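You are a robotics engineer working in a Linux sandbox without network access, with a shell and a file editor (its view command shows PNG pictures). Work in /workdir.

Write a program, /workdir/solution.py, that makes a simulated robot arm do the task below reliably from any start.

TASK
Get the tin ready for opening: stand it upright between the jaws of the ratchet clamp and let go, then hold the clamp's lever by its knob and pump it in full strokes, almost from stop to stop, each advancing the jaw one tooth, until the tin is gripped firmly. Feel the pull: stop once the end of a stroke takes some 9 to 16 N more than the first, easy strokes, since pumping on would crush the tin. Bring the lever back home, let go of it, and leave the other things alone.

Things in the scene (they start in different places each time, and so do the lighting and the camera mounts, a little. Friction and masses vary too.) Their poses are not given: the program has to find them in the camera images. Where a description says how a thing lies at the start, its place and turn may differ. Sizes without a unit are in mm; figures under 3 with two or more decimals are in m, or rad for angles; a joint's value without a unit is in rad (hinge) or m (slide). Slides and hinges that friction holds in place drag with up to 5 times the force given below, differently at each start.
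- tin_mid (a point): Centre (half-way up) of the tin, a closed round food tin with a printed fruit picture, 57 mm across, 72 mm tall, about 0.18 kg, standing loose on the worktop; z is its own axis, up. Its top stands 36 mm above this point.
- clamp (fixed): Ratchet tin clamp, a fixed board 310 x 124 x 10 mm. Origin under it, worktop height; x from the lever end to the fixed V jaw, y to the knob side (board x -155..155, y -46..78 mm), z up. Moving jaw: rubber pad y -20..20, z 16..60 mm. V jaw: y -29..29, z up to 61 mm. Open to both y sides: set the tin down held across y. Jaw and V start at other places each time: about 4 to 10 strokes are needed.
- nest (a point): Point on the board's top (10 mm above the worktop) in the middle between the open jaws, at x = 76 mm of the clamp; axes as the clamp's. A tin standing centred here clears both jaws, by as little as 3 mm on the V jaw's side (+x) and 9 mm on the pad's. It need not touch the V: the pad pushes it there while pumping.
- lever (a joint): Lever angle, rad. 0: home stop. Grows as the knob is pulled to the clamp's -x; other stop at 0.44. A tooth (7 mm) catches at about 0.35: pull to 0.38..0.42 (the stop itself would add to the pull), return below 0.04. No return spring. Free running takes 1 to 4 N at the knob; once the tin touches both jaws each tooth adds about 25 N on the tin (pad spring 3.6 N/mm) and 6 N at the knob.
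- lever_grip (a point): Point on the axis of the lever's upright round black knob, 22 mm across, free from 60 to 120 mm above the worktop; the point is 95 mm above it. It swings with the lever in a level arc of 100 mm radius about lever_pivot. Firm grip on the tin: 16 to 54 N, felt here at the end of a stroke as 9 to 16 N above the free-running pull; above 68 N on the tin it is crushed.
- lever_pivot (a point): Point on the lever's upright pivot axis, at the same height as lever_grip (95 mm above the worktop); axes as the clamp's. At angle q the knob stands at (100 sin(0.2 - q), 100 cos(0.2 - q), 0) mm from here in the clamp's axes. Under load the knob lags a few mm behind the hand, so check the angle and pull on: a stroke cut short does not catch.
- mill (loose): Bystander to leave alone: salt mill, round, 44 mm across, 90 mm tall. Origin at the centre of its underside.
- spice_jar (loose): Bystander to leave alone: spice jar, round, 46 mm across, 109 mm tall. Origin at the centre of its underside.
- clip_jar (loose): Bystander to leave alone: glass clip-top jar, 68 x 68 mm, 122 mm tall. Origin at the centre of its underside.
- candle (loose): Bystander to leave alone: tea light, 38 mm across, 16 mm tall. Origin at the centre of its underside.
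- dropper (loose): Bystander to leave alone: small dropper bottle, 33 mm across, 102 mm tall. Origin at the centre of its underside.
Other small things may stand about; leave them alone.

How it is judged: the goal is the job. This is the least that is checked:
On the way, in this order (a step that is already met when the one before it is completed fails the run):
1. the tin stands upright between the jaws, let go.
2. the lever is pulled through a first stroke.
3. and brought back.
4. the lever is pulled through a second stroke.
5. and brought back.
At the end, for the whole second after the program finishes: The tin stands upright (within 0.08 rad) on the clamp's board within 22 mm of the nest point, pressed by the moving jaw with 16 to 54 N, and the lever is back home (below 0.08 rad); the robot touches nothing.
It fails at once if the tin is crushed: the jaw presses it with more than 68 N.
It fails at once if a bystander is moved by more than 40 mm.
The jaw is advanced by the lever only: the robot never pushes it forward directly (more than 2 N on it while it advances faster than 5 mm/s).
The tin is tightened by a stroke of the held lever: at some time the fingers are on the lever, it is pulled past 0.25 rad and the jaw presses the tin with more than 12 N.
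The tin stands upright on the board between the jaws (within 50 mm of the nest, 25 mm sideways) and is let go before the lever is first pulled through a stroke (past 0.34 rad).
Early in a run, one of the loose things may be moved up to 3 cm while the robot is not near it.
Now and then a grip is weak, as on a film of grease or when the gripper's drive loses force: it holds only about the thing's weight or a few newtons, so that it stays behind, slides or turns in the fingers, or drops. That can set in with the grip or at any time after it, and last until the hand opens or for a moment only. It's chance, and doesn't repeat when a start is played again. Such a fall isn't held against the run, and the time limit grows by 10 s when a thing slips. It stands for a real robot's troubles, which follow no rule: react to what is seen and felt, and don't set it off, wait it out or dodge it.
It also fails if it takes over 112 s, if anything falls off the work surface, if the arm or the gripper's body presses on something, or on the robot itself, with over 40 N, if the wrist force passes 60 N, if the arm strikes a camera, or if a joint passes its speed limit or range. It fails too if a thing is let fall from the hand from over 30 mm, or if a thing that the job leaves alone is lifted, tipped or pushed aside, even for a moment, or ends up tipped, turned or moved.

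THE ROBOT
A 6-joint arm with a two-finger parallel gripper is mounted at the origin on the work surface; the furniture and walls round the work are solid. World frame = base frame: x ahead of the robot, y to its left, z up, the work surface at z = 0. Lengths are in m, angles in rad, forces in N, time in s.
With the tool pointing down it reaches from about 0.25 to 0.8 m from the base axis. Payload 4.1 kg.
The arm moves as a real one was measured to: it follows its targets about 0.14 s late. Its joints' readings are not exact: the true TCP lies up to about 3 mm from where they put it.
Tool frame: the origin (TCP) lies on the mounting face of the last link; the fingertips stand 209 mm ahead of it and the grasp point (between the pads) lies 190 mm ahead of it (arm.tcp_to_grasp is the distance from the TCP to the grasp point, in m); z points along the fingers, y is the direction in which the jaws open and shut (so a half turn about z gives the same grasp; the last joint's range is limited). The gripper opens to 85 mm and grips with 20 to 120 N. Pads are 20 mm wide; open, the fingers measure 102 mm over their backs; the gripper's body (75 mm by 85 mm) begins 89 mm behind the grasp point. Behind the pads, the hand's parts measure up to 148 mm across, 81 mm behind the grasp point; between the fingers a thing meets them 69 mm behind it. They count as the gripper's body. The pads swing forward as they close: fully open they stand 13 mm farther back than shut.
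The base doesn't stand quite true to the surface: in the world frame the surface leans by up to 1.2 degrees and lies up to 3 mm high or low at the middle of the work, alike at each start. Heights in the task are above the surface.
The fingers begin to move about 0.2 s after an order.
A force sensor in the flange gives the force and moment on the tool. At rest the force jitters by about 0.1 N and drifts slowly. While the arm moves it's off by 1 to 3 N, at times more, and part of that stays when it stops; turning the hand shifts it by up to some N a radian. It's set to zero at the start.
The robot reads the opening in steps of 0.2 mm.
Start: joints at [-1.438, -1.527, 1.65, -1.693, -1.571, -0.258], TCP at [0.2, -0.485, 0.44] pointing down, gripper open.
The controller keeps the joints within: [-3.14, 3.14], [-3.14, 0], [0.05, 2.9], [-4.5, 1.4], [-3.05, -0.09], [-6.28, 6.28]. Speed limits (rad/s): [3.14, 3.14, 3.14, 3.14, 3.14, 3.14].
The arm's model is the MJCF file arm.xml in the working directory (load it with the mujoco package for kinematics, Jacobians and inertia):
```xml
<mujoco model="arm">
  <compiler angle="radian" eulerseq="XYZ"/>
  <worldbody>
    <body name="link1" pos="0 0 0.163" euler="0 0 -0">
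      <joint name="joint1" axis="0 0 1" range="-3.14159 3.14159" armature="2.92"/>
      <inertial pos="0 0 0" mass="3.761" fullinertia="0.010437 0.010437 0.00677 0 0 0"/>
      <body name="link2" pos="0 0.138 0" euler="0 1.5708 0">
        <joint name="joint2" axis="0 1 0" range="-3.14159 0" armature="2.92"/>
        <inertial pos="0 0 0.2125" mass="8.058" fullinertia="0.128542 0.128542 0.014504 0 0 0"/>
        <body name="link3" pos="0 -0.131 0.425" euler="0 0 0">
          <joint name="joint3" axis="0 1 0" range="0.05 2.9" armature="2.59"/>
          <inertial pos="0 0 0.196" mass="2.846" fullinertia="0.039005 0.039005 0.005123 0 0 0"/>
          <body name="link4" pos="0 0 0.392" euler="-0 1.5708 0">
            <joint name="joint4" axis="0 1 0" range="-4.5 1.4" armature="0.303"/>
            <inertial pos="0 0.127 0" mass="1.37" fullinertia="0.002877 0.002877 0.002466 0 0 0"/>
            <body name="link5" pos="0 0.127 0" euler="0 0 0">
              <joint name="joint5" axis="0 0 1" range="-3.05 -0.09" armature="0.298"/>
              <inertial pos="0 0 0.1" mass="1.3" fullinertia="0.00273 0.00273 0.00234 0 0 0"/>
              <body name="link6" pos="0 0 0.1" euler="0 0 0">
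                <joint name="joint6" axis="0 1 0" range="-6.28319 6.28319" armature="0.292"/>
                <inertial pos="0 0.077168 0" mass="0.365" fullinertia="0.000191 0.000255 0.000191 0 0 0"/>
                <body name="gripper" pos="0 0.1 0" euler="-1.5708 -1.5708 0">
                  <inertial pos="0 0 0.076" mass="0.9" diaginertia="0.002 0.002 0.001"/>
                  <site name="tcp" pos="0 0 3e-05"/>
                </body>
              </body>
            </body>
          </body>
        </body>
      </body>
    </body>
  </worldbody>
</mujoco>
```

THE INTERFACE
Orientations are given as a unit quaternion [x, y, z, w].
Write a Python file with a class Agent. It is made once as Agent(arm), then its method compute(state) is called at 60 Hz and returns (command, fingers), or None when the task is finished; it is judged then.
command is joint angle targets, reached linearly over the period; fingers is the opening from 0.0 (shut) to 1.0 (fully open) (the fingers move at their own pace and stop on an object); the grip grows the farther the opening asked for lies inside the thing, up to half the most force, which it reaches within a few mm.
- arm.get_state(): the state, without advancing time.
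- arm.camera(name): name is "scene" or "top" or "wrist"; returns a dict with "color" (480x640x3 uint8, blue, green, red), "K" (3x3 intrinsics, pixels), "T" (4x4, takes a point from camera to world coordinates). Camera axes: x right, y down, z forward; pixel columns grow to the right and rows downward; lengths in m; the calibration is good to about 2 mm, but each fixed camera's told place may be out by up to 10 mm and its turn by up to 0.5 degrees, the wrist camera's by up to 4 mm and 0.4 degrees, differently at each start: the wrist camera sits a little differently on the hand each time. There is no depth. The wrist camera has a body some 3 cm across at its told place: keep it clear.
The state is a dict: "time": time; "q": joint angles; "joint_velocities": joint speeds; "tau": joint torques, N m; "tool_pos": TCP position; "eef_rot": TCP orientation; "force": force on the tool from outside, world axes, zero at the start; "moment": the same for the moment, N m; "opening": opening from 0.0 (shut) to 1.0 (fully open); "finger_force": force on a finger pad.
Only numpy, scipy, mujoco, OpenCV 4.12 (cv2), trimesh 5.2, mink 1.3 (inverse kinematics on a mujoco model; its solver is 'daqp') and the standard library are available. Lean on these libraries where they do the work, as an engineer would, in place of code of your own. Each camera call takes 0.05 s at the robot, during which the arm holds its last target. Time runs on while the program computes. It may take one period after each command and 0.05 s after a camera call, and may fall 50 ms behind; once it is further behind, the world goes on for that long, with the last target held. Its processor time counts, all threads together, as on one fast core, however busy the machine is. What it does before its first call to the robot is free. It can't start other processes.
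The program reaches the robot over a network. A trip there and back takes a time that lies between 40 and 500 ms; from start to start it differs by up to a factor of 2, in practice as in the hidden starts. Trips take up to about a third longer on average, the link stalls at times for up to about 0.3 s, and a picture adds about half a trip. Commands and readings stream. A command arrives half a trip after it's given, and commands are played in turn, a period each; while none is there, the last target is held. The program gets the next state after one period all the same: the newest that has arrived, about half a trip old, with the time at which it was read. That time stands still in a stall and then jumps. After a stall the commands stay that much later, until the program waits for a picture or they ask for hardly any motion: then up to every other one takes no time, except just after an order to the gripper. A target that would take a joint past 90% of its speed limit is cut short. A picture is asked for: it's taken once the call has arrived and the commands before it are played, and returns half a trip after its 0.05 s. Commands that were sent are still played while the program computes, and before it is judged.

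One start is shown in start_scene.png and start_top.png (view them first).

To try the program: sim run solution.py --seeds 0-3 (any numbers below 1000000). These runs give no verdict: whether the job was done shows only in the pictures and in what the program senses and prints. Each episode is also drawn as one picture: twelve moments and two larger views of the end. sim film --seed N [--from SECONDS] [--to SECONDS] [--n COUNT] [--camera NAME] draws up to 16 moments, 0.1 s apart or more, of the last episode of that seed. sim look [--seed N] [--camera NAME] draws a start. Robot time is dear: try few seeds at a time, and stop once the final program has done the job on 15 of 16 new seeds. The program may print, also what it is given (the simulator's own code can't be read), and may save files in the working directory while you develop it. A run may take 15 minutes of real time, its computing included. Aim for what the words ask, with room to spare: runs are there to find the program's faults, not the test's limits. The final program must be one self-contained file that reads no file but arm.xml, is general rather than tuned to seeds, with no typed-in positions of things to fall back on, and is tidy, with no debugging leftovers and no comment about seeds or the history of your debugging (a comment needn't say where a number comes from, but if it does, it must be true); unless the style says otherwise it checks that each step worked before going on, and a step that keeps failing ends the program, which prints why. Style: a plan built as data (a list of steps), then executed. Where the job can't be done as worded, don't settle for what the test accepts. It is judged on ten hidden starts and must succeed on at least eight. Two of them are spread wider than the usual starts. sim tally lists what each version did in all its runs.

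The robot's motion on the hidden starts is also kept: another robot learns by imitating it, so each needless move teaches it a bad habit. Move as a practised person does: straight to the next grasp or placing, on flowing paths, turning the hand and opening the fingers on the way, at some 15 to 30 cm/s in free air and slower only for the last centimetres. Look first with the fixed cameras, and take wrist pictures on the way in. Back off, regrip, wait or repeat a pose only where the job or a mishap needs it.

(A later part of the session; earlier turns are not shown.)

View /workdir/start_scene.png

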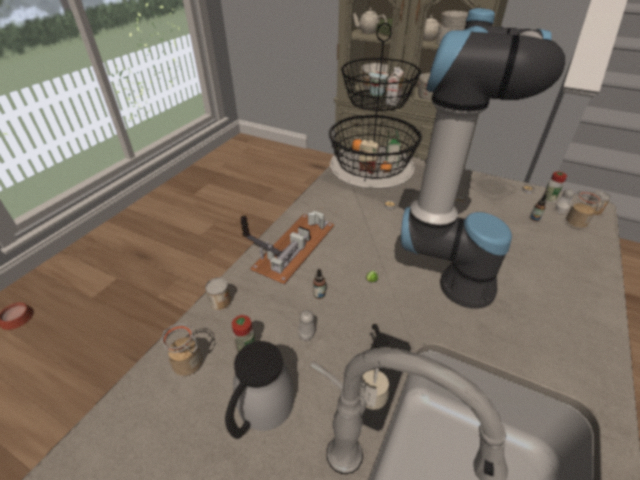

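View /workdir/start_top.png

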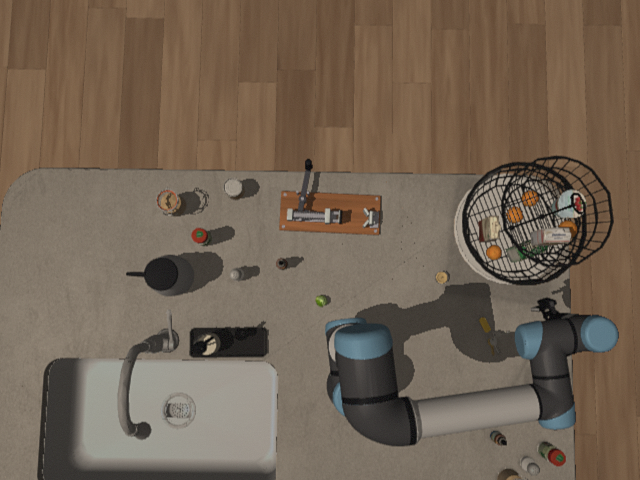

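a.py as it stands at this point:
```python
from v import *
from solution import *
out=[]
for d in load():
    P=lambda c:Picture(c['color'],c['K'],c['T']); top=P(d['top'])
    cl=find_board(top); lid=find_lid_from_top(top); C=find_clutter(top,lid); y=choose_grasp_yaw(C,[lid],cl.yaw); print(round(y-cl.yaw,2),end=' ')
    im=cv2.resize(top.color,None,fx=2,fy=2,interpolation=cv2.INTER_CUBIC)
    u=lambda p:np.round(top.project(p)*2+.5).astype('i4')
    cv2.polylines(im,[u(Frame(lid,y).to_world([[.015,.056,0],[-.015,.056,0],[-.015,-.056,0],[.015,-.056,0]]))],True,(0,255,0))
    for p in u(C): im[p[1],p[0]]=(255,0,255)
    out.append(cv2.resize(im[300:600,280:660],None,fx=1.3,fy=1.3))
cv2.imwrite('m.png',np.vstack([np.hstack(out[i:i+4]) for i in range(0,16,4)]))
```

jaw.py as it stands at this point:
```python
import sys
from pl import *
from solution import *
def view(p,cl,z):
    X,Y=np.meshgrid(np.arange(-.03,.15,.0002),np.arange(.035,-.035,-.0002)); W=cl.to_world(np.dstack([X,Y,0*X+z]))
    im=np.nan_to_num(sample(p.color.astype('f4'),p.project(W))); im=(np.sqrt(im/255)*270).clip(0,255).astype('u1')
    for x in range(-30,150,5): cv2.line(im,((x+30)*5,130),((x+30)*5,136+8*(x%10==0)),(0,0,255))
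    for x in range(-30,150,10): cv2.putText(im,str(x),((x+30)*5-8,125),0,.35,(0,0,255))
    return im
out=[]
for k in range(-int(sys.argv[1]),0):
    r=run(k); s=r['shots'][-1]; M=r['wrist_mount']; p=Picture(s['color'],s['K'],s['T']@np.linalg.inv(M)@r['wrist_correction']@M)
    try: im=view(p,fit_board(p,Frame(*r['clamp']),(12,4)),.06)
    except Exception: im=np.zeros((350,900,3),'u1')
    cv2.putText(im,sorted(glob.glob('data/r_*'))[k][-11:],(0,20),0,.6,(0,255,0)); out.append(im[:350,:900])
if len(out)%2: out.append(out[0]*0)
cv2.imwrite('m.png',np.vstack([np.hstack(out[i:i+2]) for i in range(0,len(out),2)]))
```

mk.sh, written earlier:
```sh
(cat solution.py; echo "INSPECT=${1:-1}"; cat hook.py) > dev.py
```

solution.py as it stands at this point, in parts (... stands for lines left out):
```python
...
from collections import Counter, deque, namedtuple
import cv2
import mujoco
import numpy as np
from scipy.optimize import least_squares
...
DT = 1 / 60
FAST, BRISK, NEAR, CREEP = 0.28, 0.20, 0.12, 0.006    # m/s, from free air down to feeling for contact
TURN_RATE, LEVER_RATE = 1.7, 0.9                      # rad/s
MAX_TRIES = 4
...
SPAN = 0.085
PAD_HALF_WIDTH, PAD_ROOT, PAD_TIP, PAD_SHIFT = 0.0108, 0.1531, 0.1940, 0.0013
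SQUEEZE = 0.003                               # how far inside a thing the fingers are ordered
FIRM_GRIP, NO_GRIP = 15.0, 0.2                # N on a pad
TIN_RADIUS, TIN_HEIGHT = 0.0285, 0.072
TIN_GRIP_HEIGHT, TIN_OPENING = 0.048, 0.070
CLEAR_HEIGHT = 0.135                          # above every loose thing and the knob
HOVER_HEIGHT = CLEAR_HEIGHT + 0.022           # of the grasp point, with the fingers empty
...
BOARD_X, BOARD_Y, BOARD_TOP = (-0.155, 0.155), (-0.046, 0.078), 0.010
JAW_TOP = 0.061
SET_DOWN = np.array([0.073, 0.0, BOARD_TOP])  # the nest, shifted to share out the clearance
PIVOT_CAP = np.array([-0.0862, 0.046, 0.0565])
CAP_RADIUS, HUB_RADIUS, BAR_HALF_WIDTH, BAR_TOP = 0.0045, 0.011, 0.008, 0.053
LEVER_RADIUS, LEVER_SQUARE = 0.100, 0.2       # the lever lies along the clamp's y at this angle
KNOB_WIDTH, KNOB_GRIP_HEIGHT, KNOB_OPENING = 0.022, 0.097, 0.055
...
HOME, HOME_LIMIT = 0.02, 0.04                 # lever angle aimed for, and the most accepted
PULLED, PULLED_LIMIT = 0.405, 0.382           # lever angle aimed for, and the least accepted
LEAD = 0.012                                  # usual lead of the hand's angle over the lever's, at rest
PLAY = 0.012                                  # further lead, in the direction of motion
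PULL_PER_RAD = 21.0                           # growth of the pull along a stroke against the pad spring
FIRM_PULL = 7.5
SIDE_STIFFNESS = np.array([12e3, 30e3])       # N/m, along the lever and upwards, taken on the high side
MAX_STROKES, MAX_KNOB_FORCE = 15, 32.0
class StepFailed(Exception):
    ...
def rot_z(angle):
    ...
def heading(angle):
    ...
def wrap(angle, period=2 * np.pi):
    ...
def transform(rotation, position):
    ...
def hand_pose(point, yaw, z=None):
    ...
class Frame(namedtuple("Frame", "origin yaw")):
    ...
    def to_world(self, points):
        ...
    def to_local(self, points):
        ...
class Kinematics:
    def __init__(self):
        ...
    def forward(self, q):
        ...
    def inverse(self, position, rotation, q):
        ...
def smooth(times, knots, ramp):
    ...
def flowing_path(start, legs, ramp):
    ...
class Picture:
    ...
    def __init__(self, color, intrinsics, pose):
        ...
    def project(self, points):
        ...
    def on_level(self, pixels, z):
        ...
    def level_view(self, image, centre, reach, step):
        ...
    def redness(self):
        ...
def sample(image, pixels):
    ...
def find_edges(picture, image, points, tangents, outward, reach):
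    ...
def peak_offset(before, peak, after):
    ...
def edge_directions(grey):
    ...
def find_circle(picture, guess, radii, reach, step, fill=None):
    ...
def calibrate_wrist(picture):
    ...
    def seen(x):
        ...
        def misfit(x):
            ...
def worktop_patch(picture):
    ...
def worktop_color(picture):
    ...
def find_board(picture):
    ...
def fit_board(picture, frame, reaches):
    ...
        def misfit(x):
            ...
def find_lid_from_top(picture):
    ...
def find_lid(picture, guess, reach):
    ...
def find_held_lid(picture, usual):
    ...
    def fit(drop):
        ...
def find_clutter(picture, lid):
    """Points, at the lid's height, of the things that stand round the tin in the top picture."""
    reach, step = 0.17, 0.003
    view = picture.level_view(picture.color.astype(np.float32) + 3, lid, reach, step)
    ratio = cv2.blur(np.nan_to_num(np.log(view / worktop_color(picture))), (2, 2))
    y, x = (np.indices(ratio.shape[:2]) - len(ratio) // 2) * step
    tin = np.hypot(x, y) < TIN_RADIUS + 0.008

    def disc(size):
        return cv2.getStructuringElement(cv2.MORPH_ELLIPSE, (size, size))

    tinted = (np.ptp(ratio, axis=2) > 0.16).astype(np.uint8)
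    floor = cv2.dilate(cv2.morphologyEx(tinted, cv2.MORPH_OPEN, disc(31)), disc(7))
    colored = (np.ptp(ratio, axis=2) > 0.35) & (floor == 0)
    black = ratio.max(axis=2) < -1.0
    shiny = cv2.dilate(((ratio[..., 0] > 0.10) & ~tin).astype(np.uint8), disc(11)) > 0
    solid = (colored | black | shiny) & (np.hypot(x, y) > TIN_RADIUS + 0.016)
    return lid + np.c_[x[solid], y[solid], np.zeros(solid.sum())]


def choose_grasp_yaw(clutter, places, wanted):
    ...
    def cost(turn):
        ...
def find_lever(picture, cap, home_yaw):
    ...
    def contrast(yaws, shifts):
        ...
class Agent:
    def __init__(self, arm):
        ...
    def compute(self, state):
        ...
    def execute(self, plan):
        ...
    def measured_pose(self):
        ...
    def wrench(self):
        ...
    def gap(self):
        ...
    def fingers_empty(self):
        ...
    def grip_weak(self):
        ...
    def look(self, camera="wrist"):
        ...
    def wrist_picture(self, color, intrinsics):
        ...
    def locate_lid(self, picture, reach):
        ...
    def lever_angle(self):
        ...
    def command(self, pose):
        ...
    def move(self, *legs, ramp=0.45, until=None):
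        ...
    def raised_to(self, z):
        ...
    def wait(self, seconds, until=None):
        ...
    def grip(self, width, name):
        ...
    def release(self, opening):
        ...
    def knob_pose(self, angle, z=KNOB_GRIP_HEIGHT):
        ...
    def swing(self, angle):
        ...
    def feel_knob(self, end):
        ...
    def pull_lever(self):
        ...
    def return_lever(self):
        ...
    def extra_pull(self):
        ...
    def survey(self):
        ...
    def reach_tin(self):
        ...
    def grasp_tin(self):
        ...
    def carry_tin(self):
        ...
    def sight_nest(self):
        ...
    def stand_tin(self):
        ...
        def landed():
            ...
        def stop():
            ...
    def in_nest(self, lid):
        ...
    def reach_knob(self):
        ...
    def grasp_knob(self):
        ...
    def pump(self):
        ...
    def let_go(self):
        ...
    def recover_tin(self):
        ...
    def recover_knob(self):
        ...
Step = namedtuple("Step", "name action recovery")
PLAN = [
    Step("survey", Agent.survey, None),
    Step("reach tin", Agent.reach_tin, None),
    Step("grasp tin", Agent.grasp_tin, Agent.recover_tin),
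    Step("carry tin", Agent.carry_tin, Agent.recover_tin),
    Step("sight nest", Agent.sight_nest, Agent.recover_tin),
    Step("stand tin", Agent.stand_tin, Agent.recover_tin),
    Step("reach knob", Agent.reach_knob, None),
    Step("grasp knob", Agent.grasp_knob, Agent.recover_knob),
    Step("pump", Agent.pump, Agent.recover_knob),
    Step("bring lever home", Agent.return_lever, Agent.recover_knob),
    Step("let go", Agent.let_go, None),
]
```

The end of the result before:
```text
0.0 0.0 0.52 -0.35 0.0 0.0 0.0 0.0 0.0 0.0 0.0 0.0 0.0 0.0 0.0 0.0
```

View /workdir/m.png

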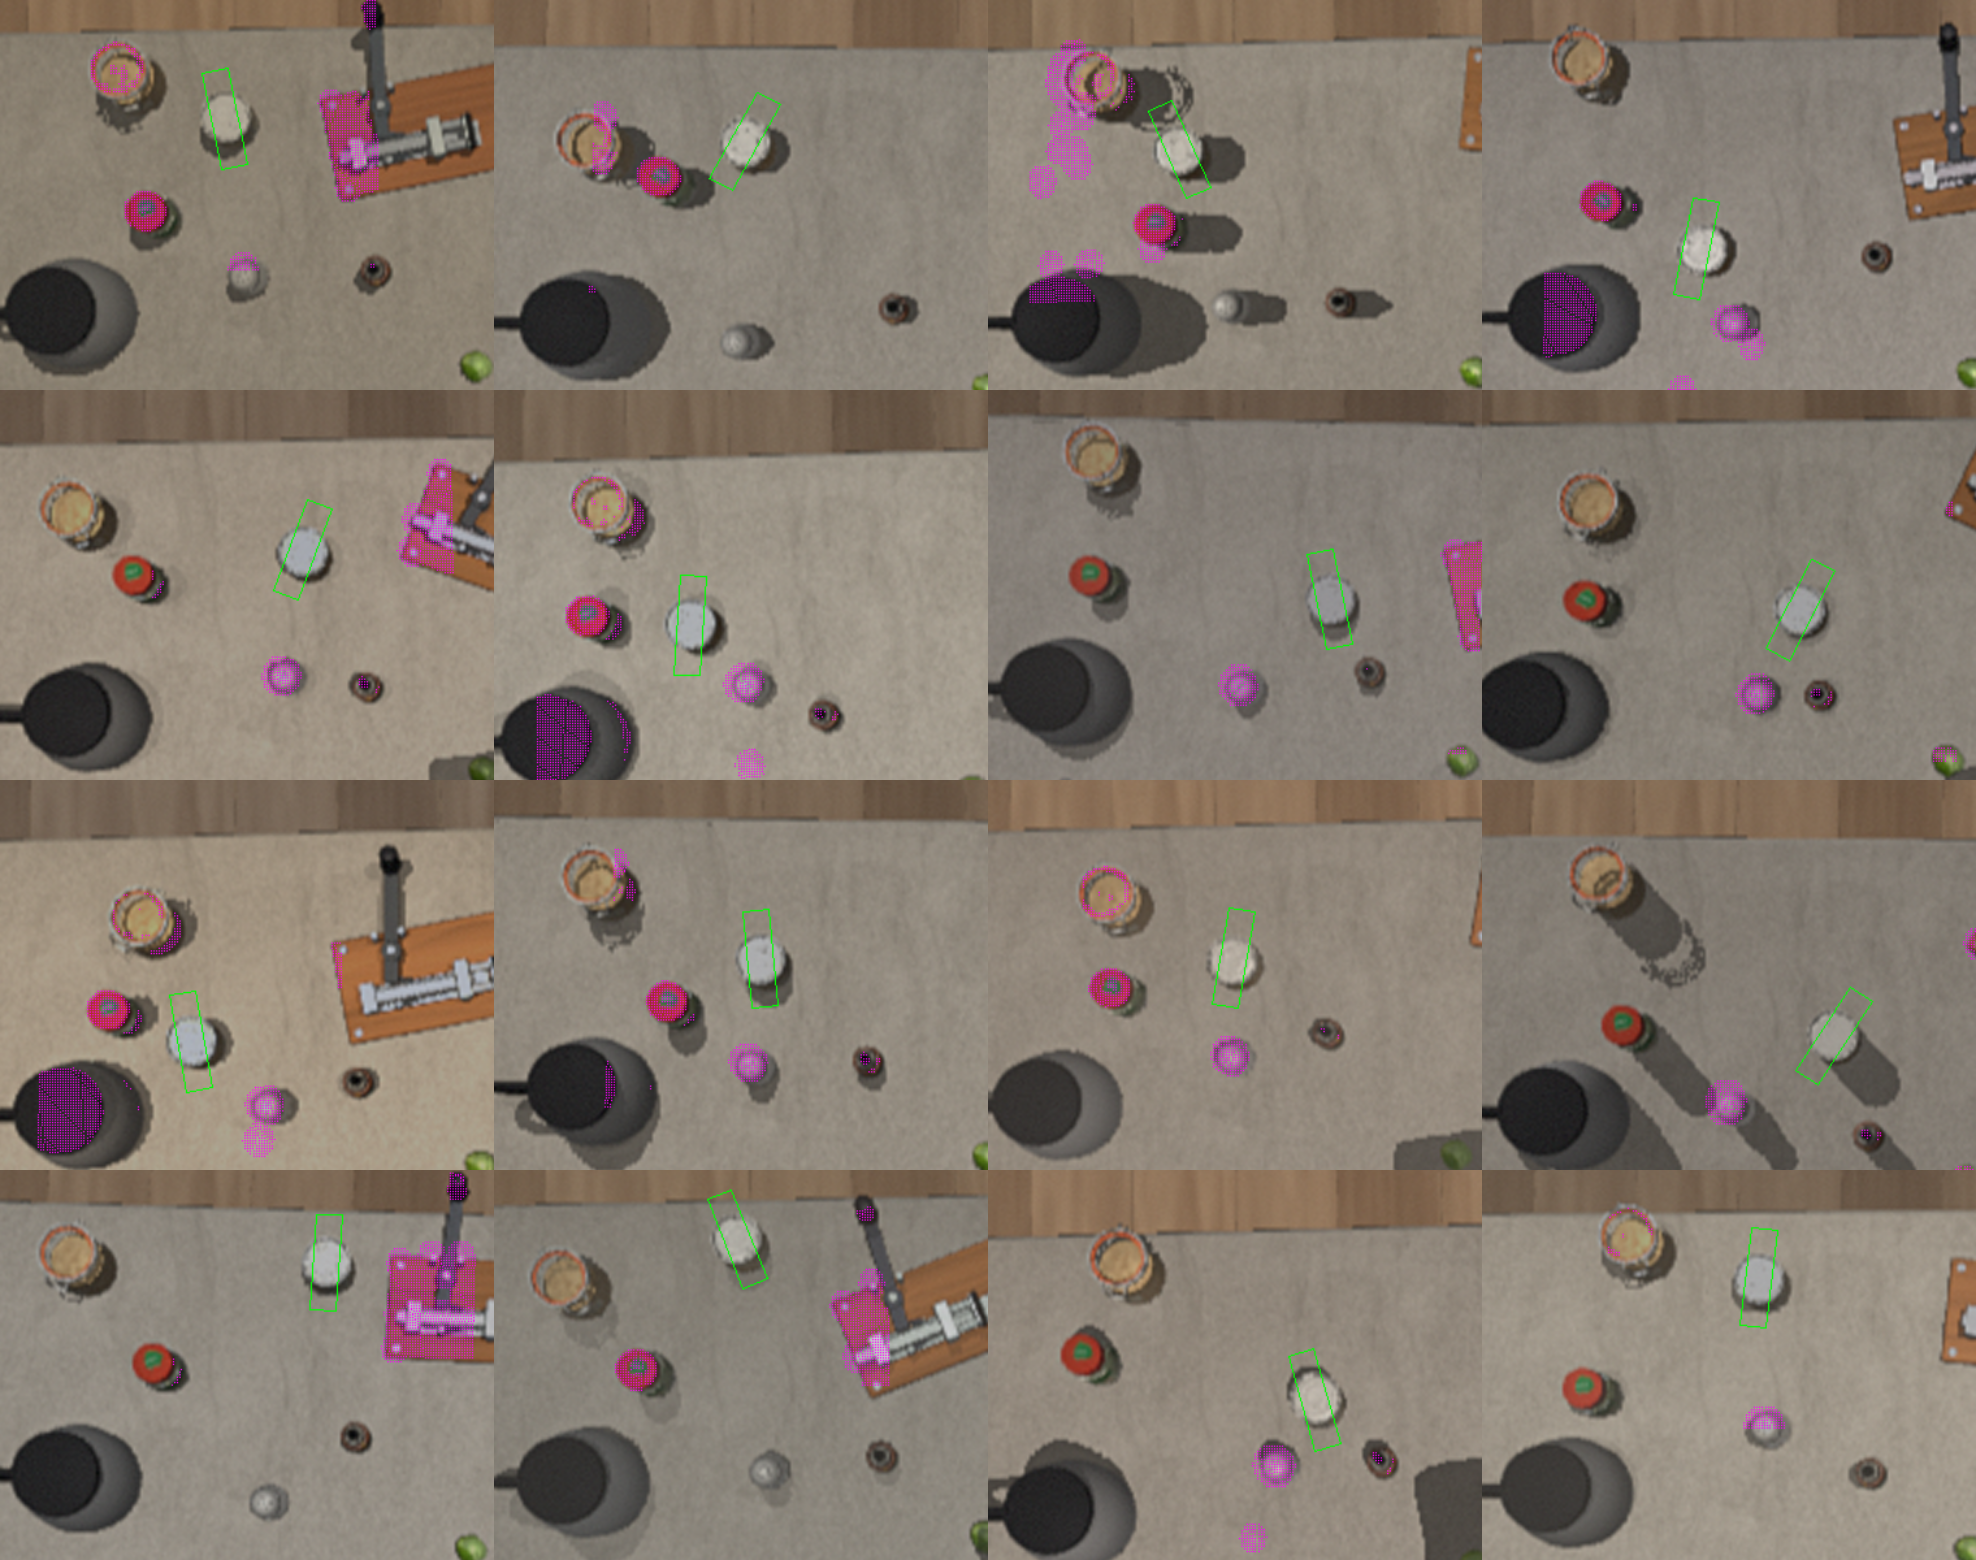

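```bash
cd /workdir; python3 - <<'E'
s=open('solution.py').read()
s=s.replace("black = ratio.max(axis=2) < -1.0","black = cv2.dilate((ratio.mean(axis=2) < -1.0).astype(np.uint8), disc(7)) > 0")
s=s.replace("((ratio[..., 0] > 0.10) & ~tin)","((ratio[..., 0] > np.percentile(ratio[..., 0], 70) + 0.08) & ~tin)")
open('solution.py','w').write(s)
E
python3 a.py; echo; sh mk.sh; sim run dev.py --seeds 2-5; python3 pl.py -1; python3 jaw.py 4
```

View /workdir/m.png

View /workdir/m2.png

```text
0.0 0.0 -0.96 -0.35 0.0 0.0 0.0 0.0 0.0 0.0 0.0 0.0 0.0 0.0 0.0 0.0 
seed 2: stopped at 11.37 s: the force at the wrist passed 60 N (11.37 s)
  peaks (forces smoothed over 0.04 s; joint_speed as a share of its limit): {'wrist_N': 60.76, 'joint_speed': 0.44}
  printed:
    'stand tin' failed: the tin did not reach the board in the fingers.
seed 3: ran (39.24 s)
  peaks (forces smoothed over 0.04 s; joint_speed as a share of its limit): {'wrist_N': 30.01, 'joint_speed': 0.64}
  printed:
    nest [71. -0. 82.] foot [  0.7   0.5 -48. ] moved [25. -3. -0.]
    The tin is firm after 9 strokes: the last took 11.3 N more.
    t 35.8167 turn -0.35 ang [0.398 0.019 0.403 0.408 0.405 0.405 0.404 0.403 0.399 0.398 0.021] 
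    pulls [ 2.   1.5  1.4  1.6  0.9  1.7  1.9  7.1 12.8] raw [ 1.8 -2.4  1.5  1.4  1.6  0.9  1.7  1.8  7.  12.7 -2.3] 
    scores [0.74, 0.69, 0.69, 0.7, 0.63, 0.58, 0.57, 0.43, 0.39, 0.37, 0.35, 0.34, 0.32, 0.31, 0.29, 0.27, 0.73, 0.55, 0.52, 0.56, 0.55, 0.53, 0.52, 0.52, 0.52, 0.5, 0.52, 0.52, 0.53]
    data/r_1799218201.96.pkl
seed 4: ran (36.51 s)
  peaks (forces smoothed over 0.04 s; joint_speed as a share of its limit): {'wrist_N': 11.05, 'joint_speed': 0.66}
  printed:
    nest [71.8 -1.4 82. ] foot [  0.4   0.7 -48. ] moved [30. -9. -0.]
    The tin is firm after 7 strokes: the last took 10.7 N more.
    t 32.95 turn 0.0 ang [0.399 0.024 0.405 0.406 0.406 0.406 0.398 0.395 0.015] 
    pulls [ 1.6  1.4  1.3  1.9  1.6  6.8 12.2] raw [ 1.5 -2.4  1.4  1.3  1.9  1.6  6.6 12.  -2. ] 
    scores [0.8, 0.87, 0.81, 0.69, 0.72, 0.74, 0.73, 0.72, 0.74, 0.72, 0.71, 0.72, 0.73]
    data/r_1799218189.36.pkl
seed 5: stopped at 5.34 s: the force at the wrist passed 60 N (5.34 s)
  peaks (forces smoothed over 0.04 s; joint_speed as a share of its limit): {'wrist_N': 76.7, 'joint_speed': 0.39}
seed 2 drawn, picture: /workdir/pics/film_27_2.png
seed 3 drawn, picture: /workdir/pics/film_27_3.png
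seed 4 drawn, picture: /workdir/pics/film_27_4.png
seed 5 drawn, picture: /workdir/pics/film_27_5.png
4 run
```

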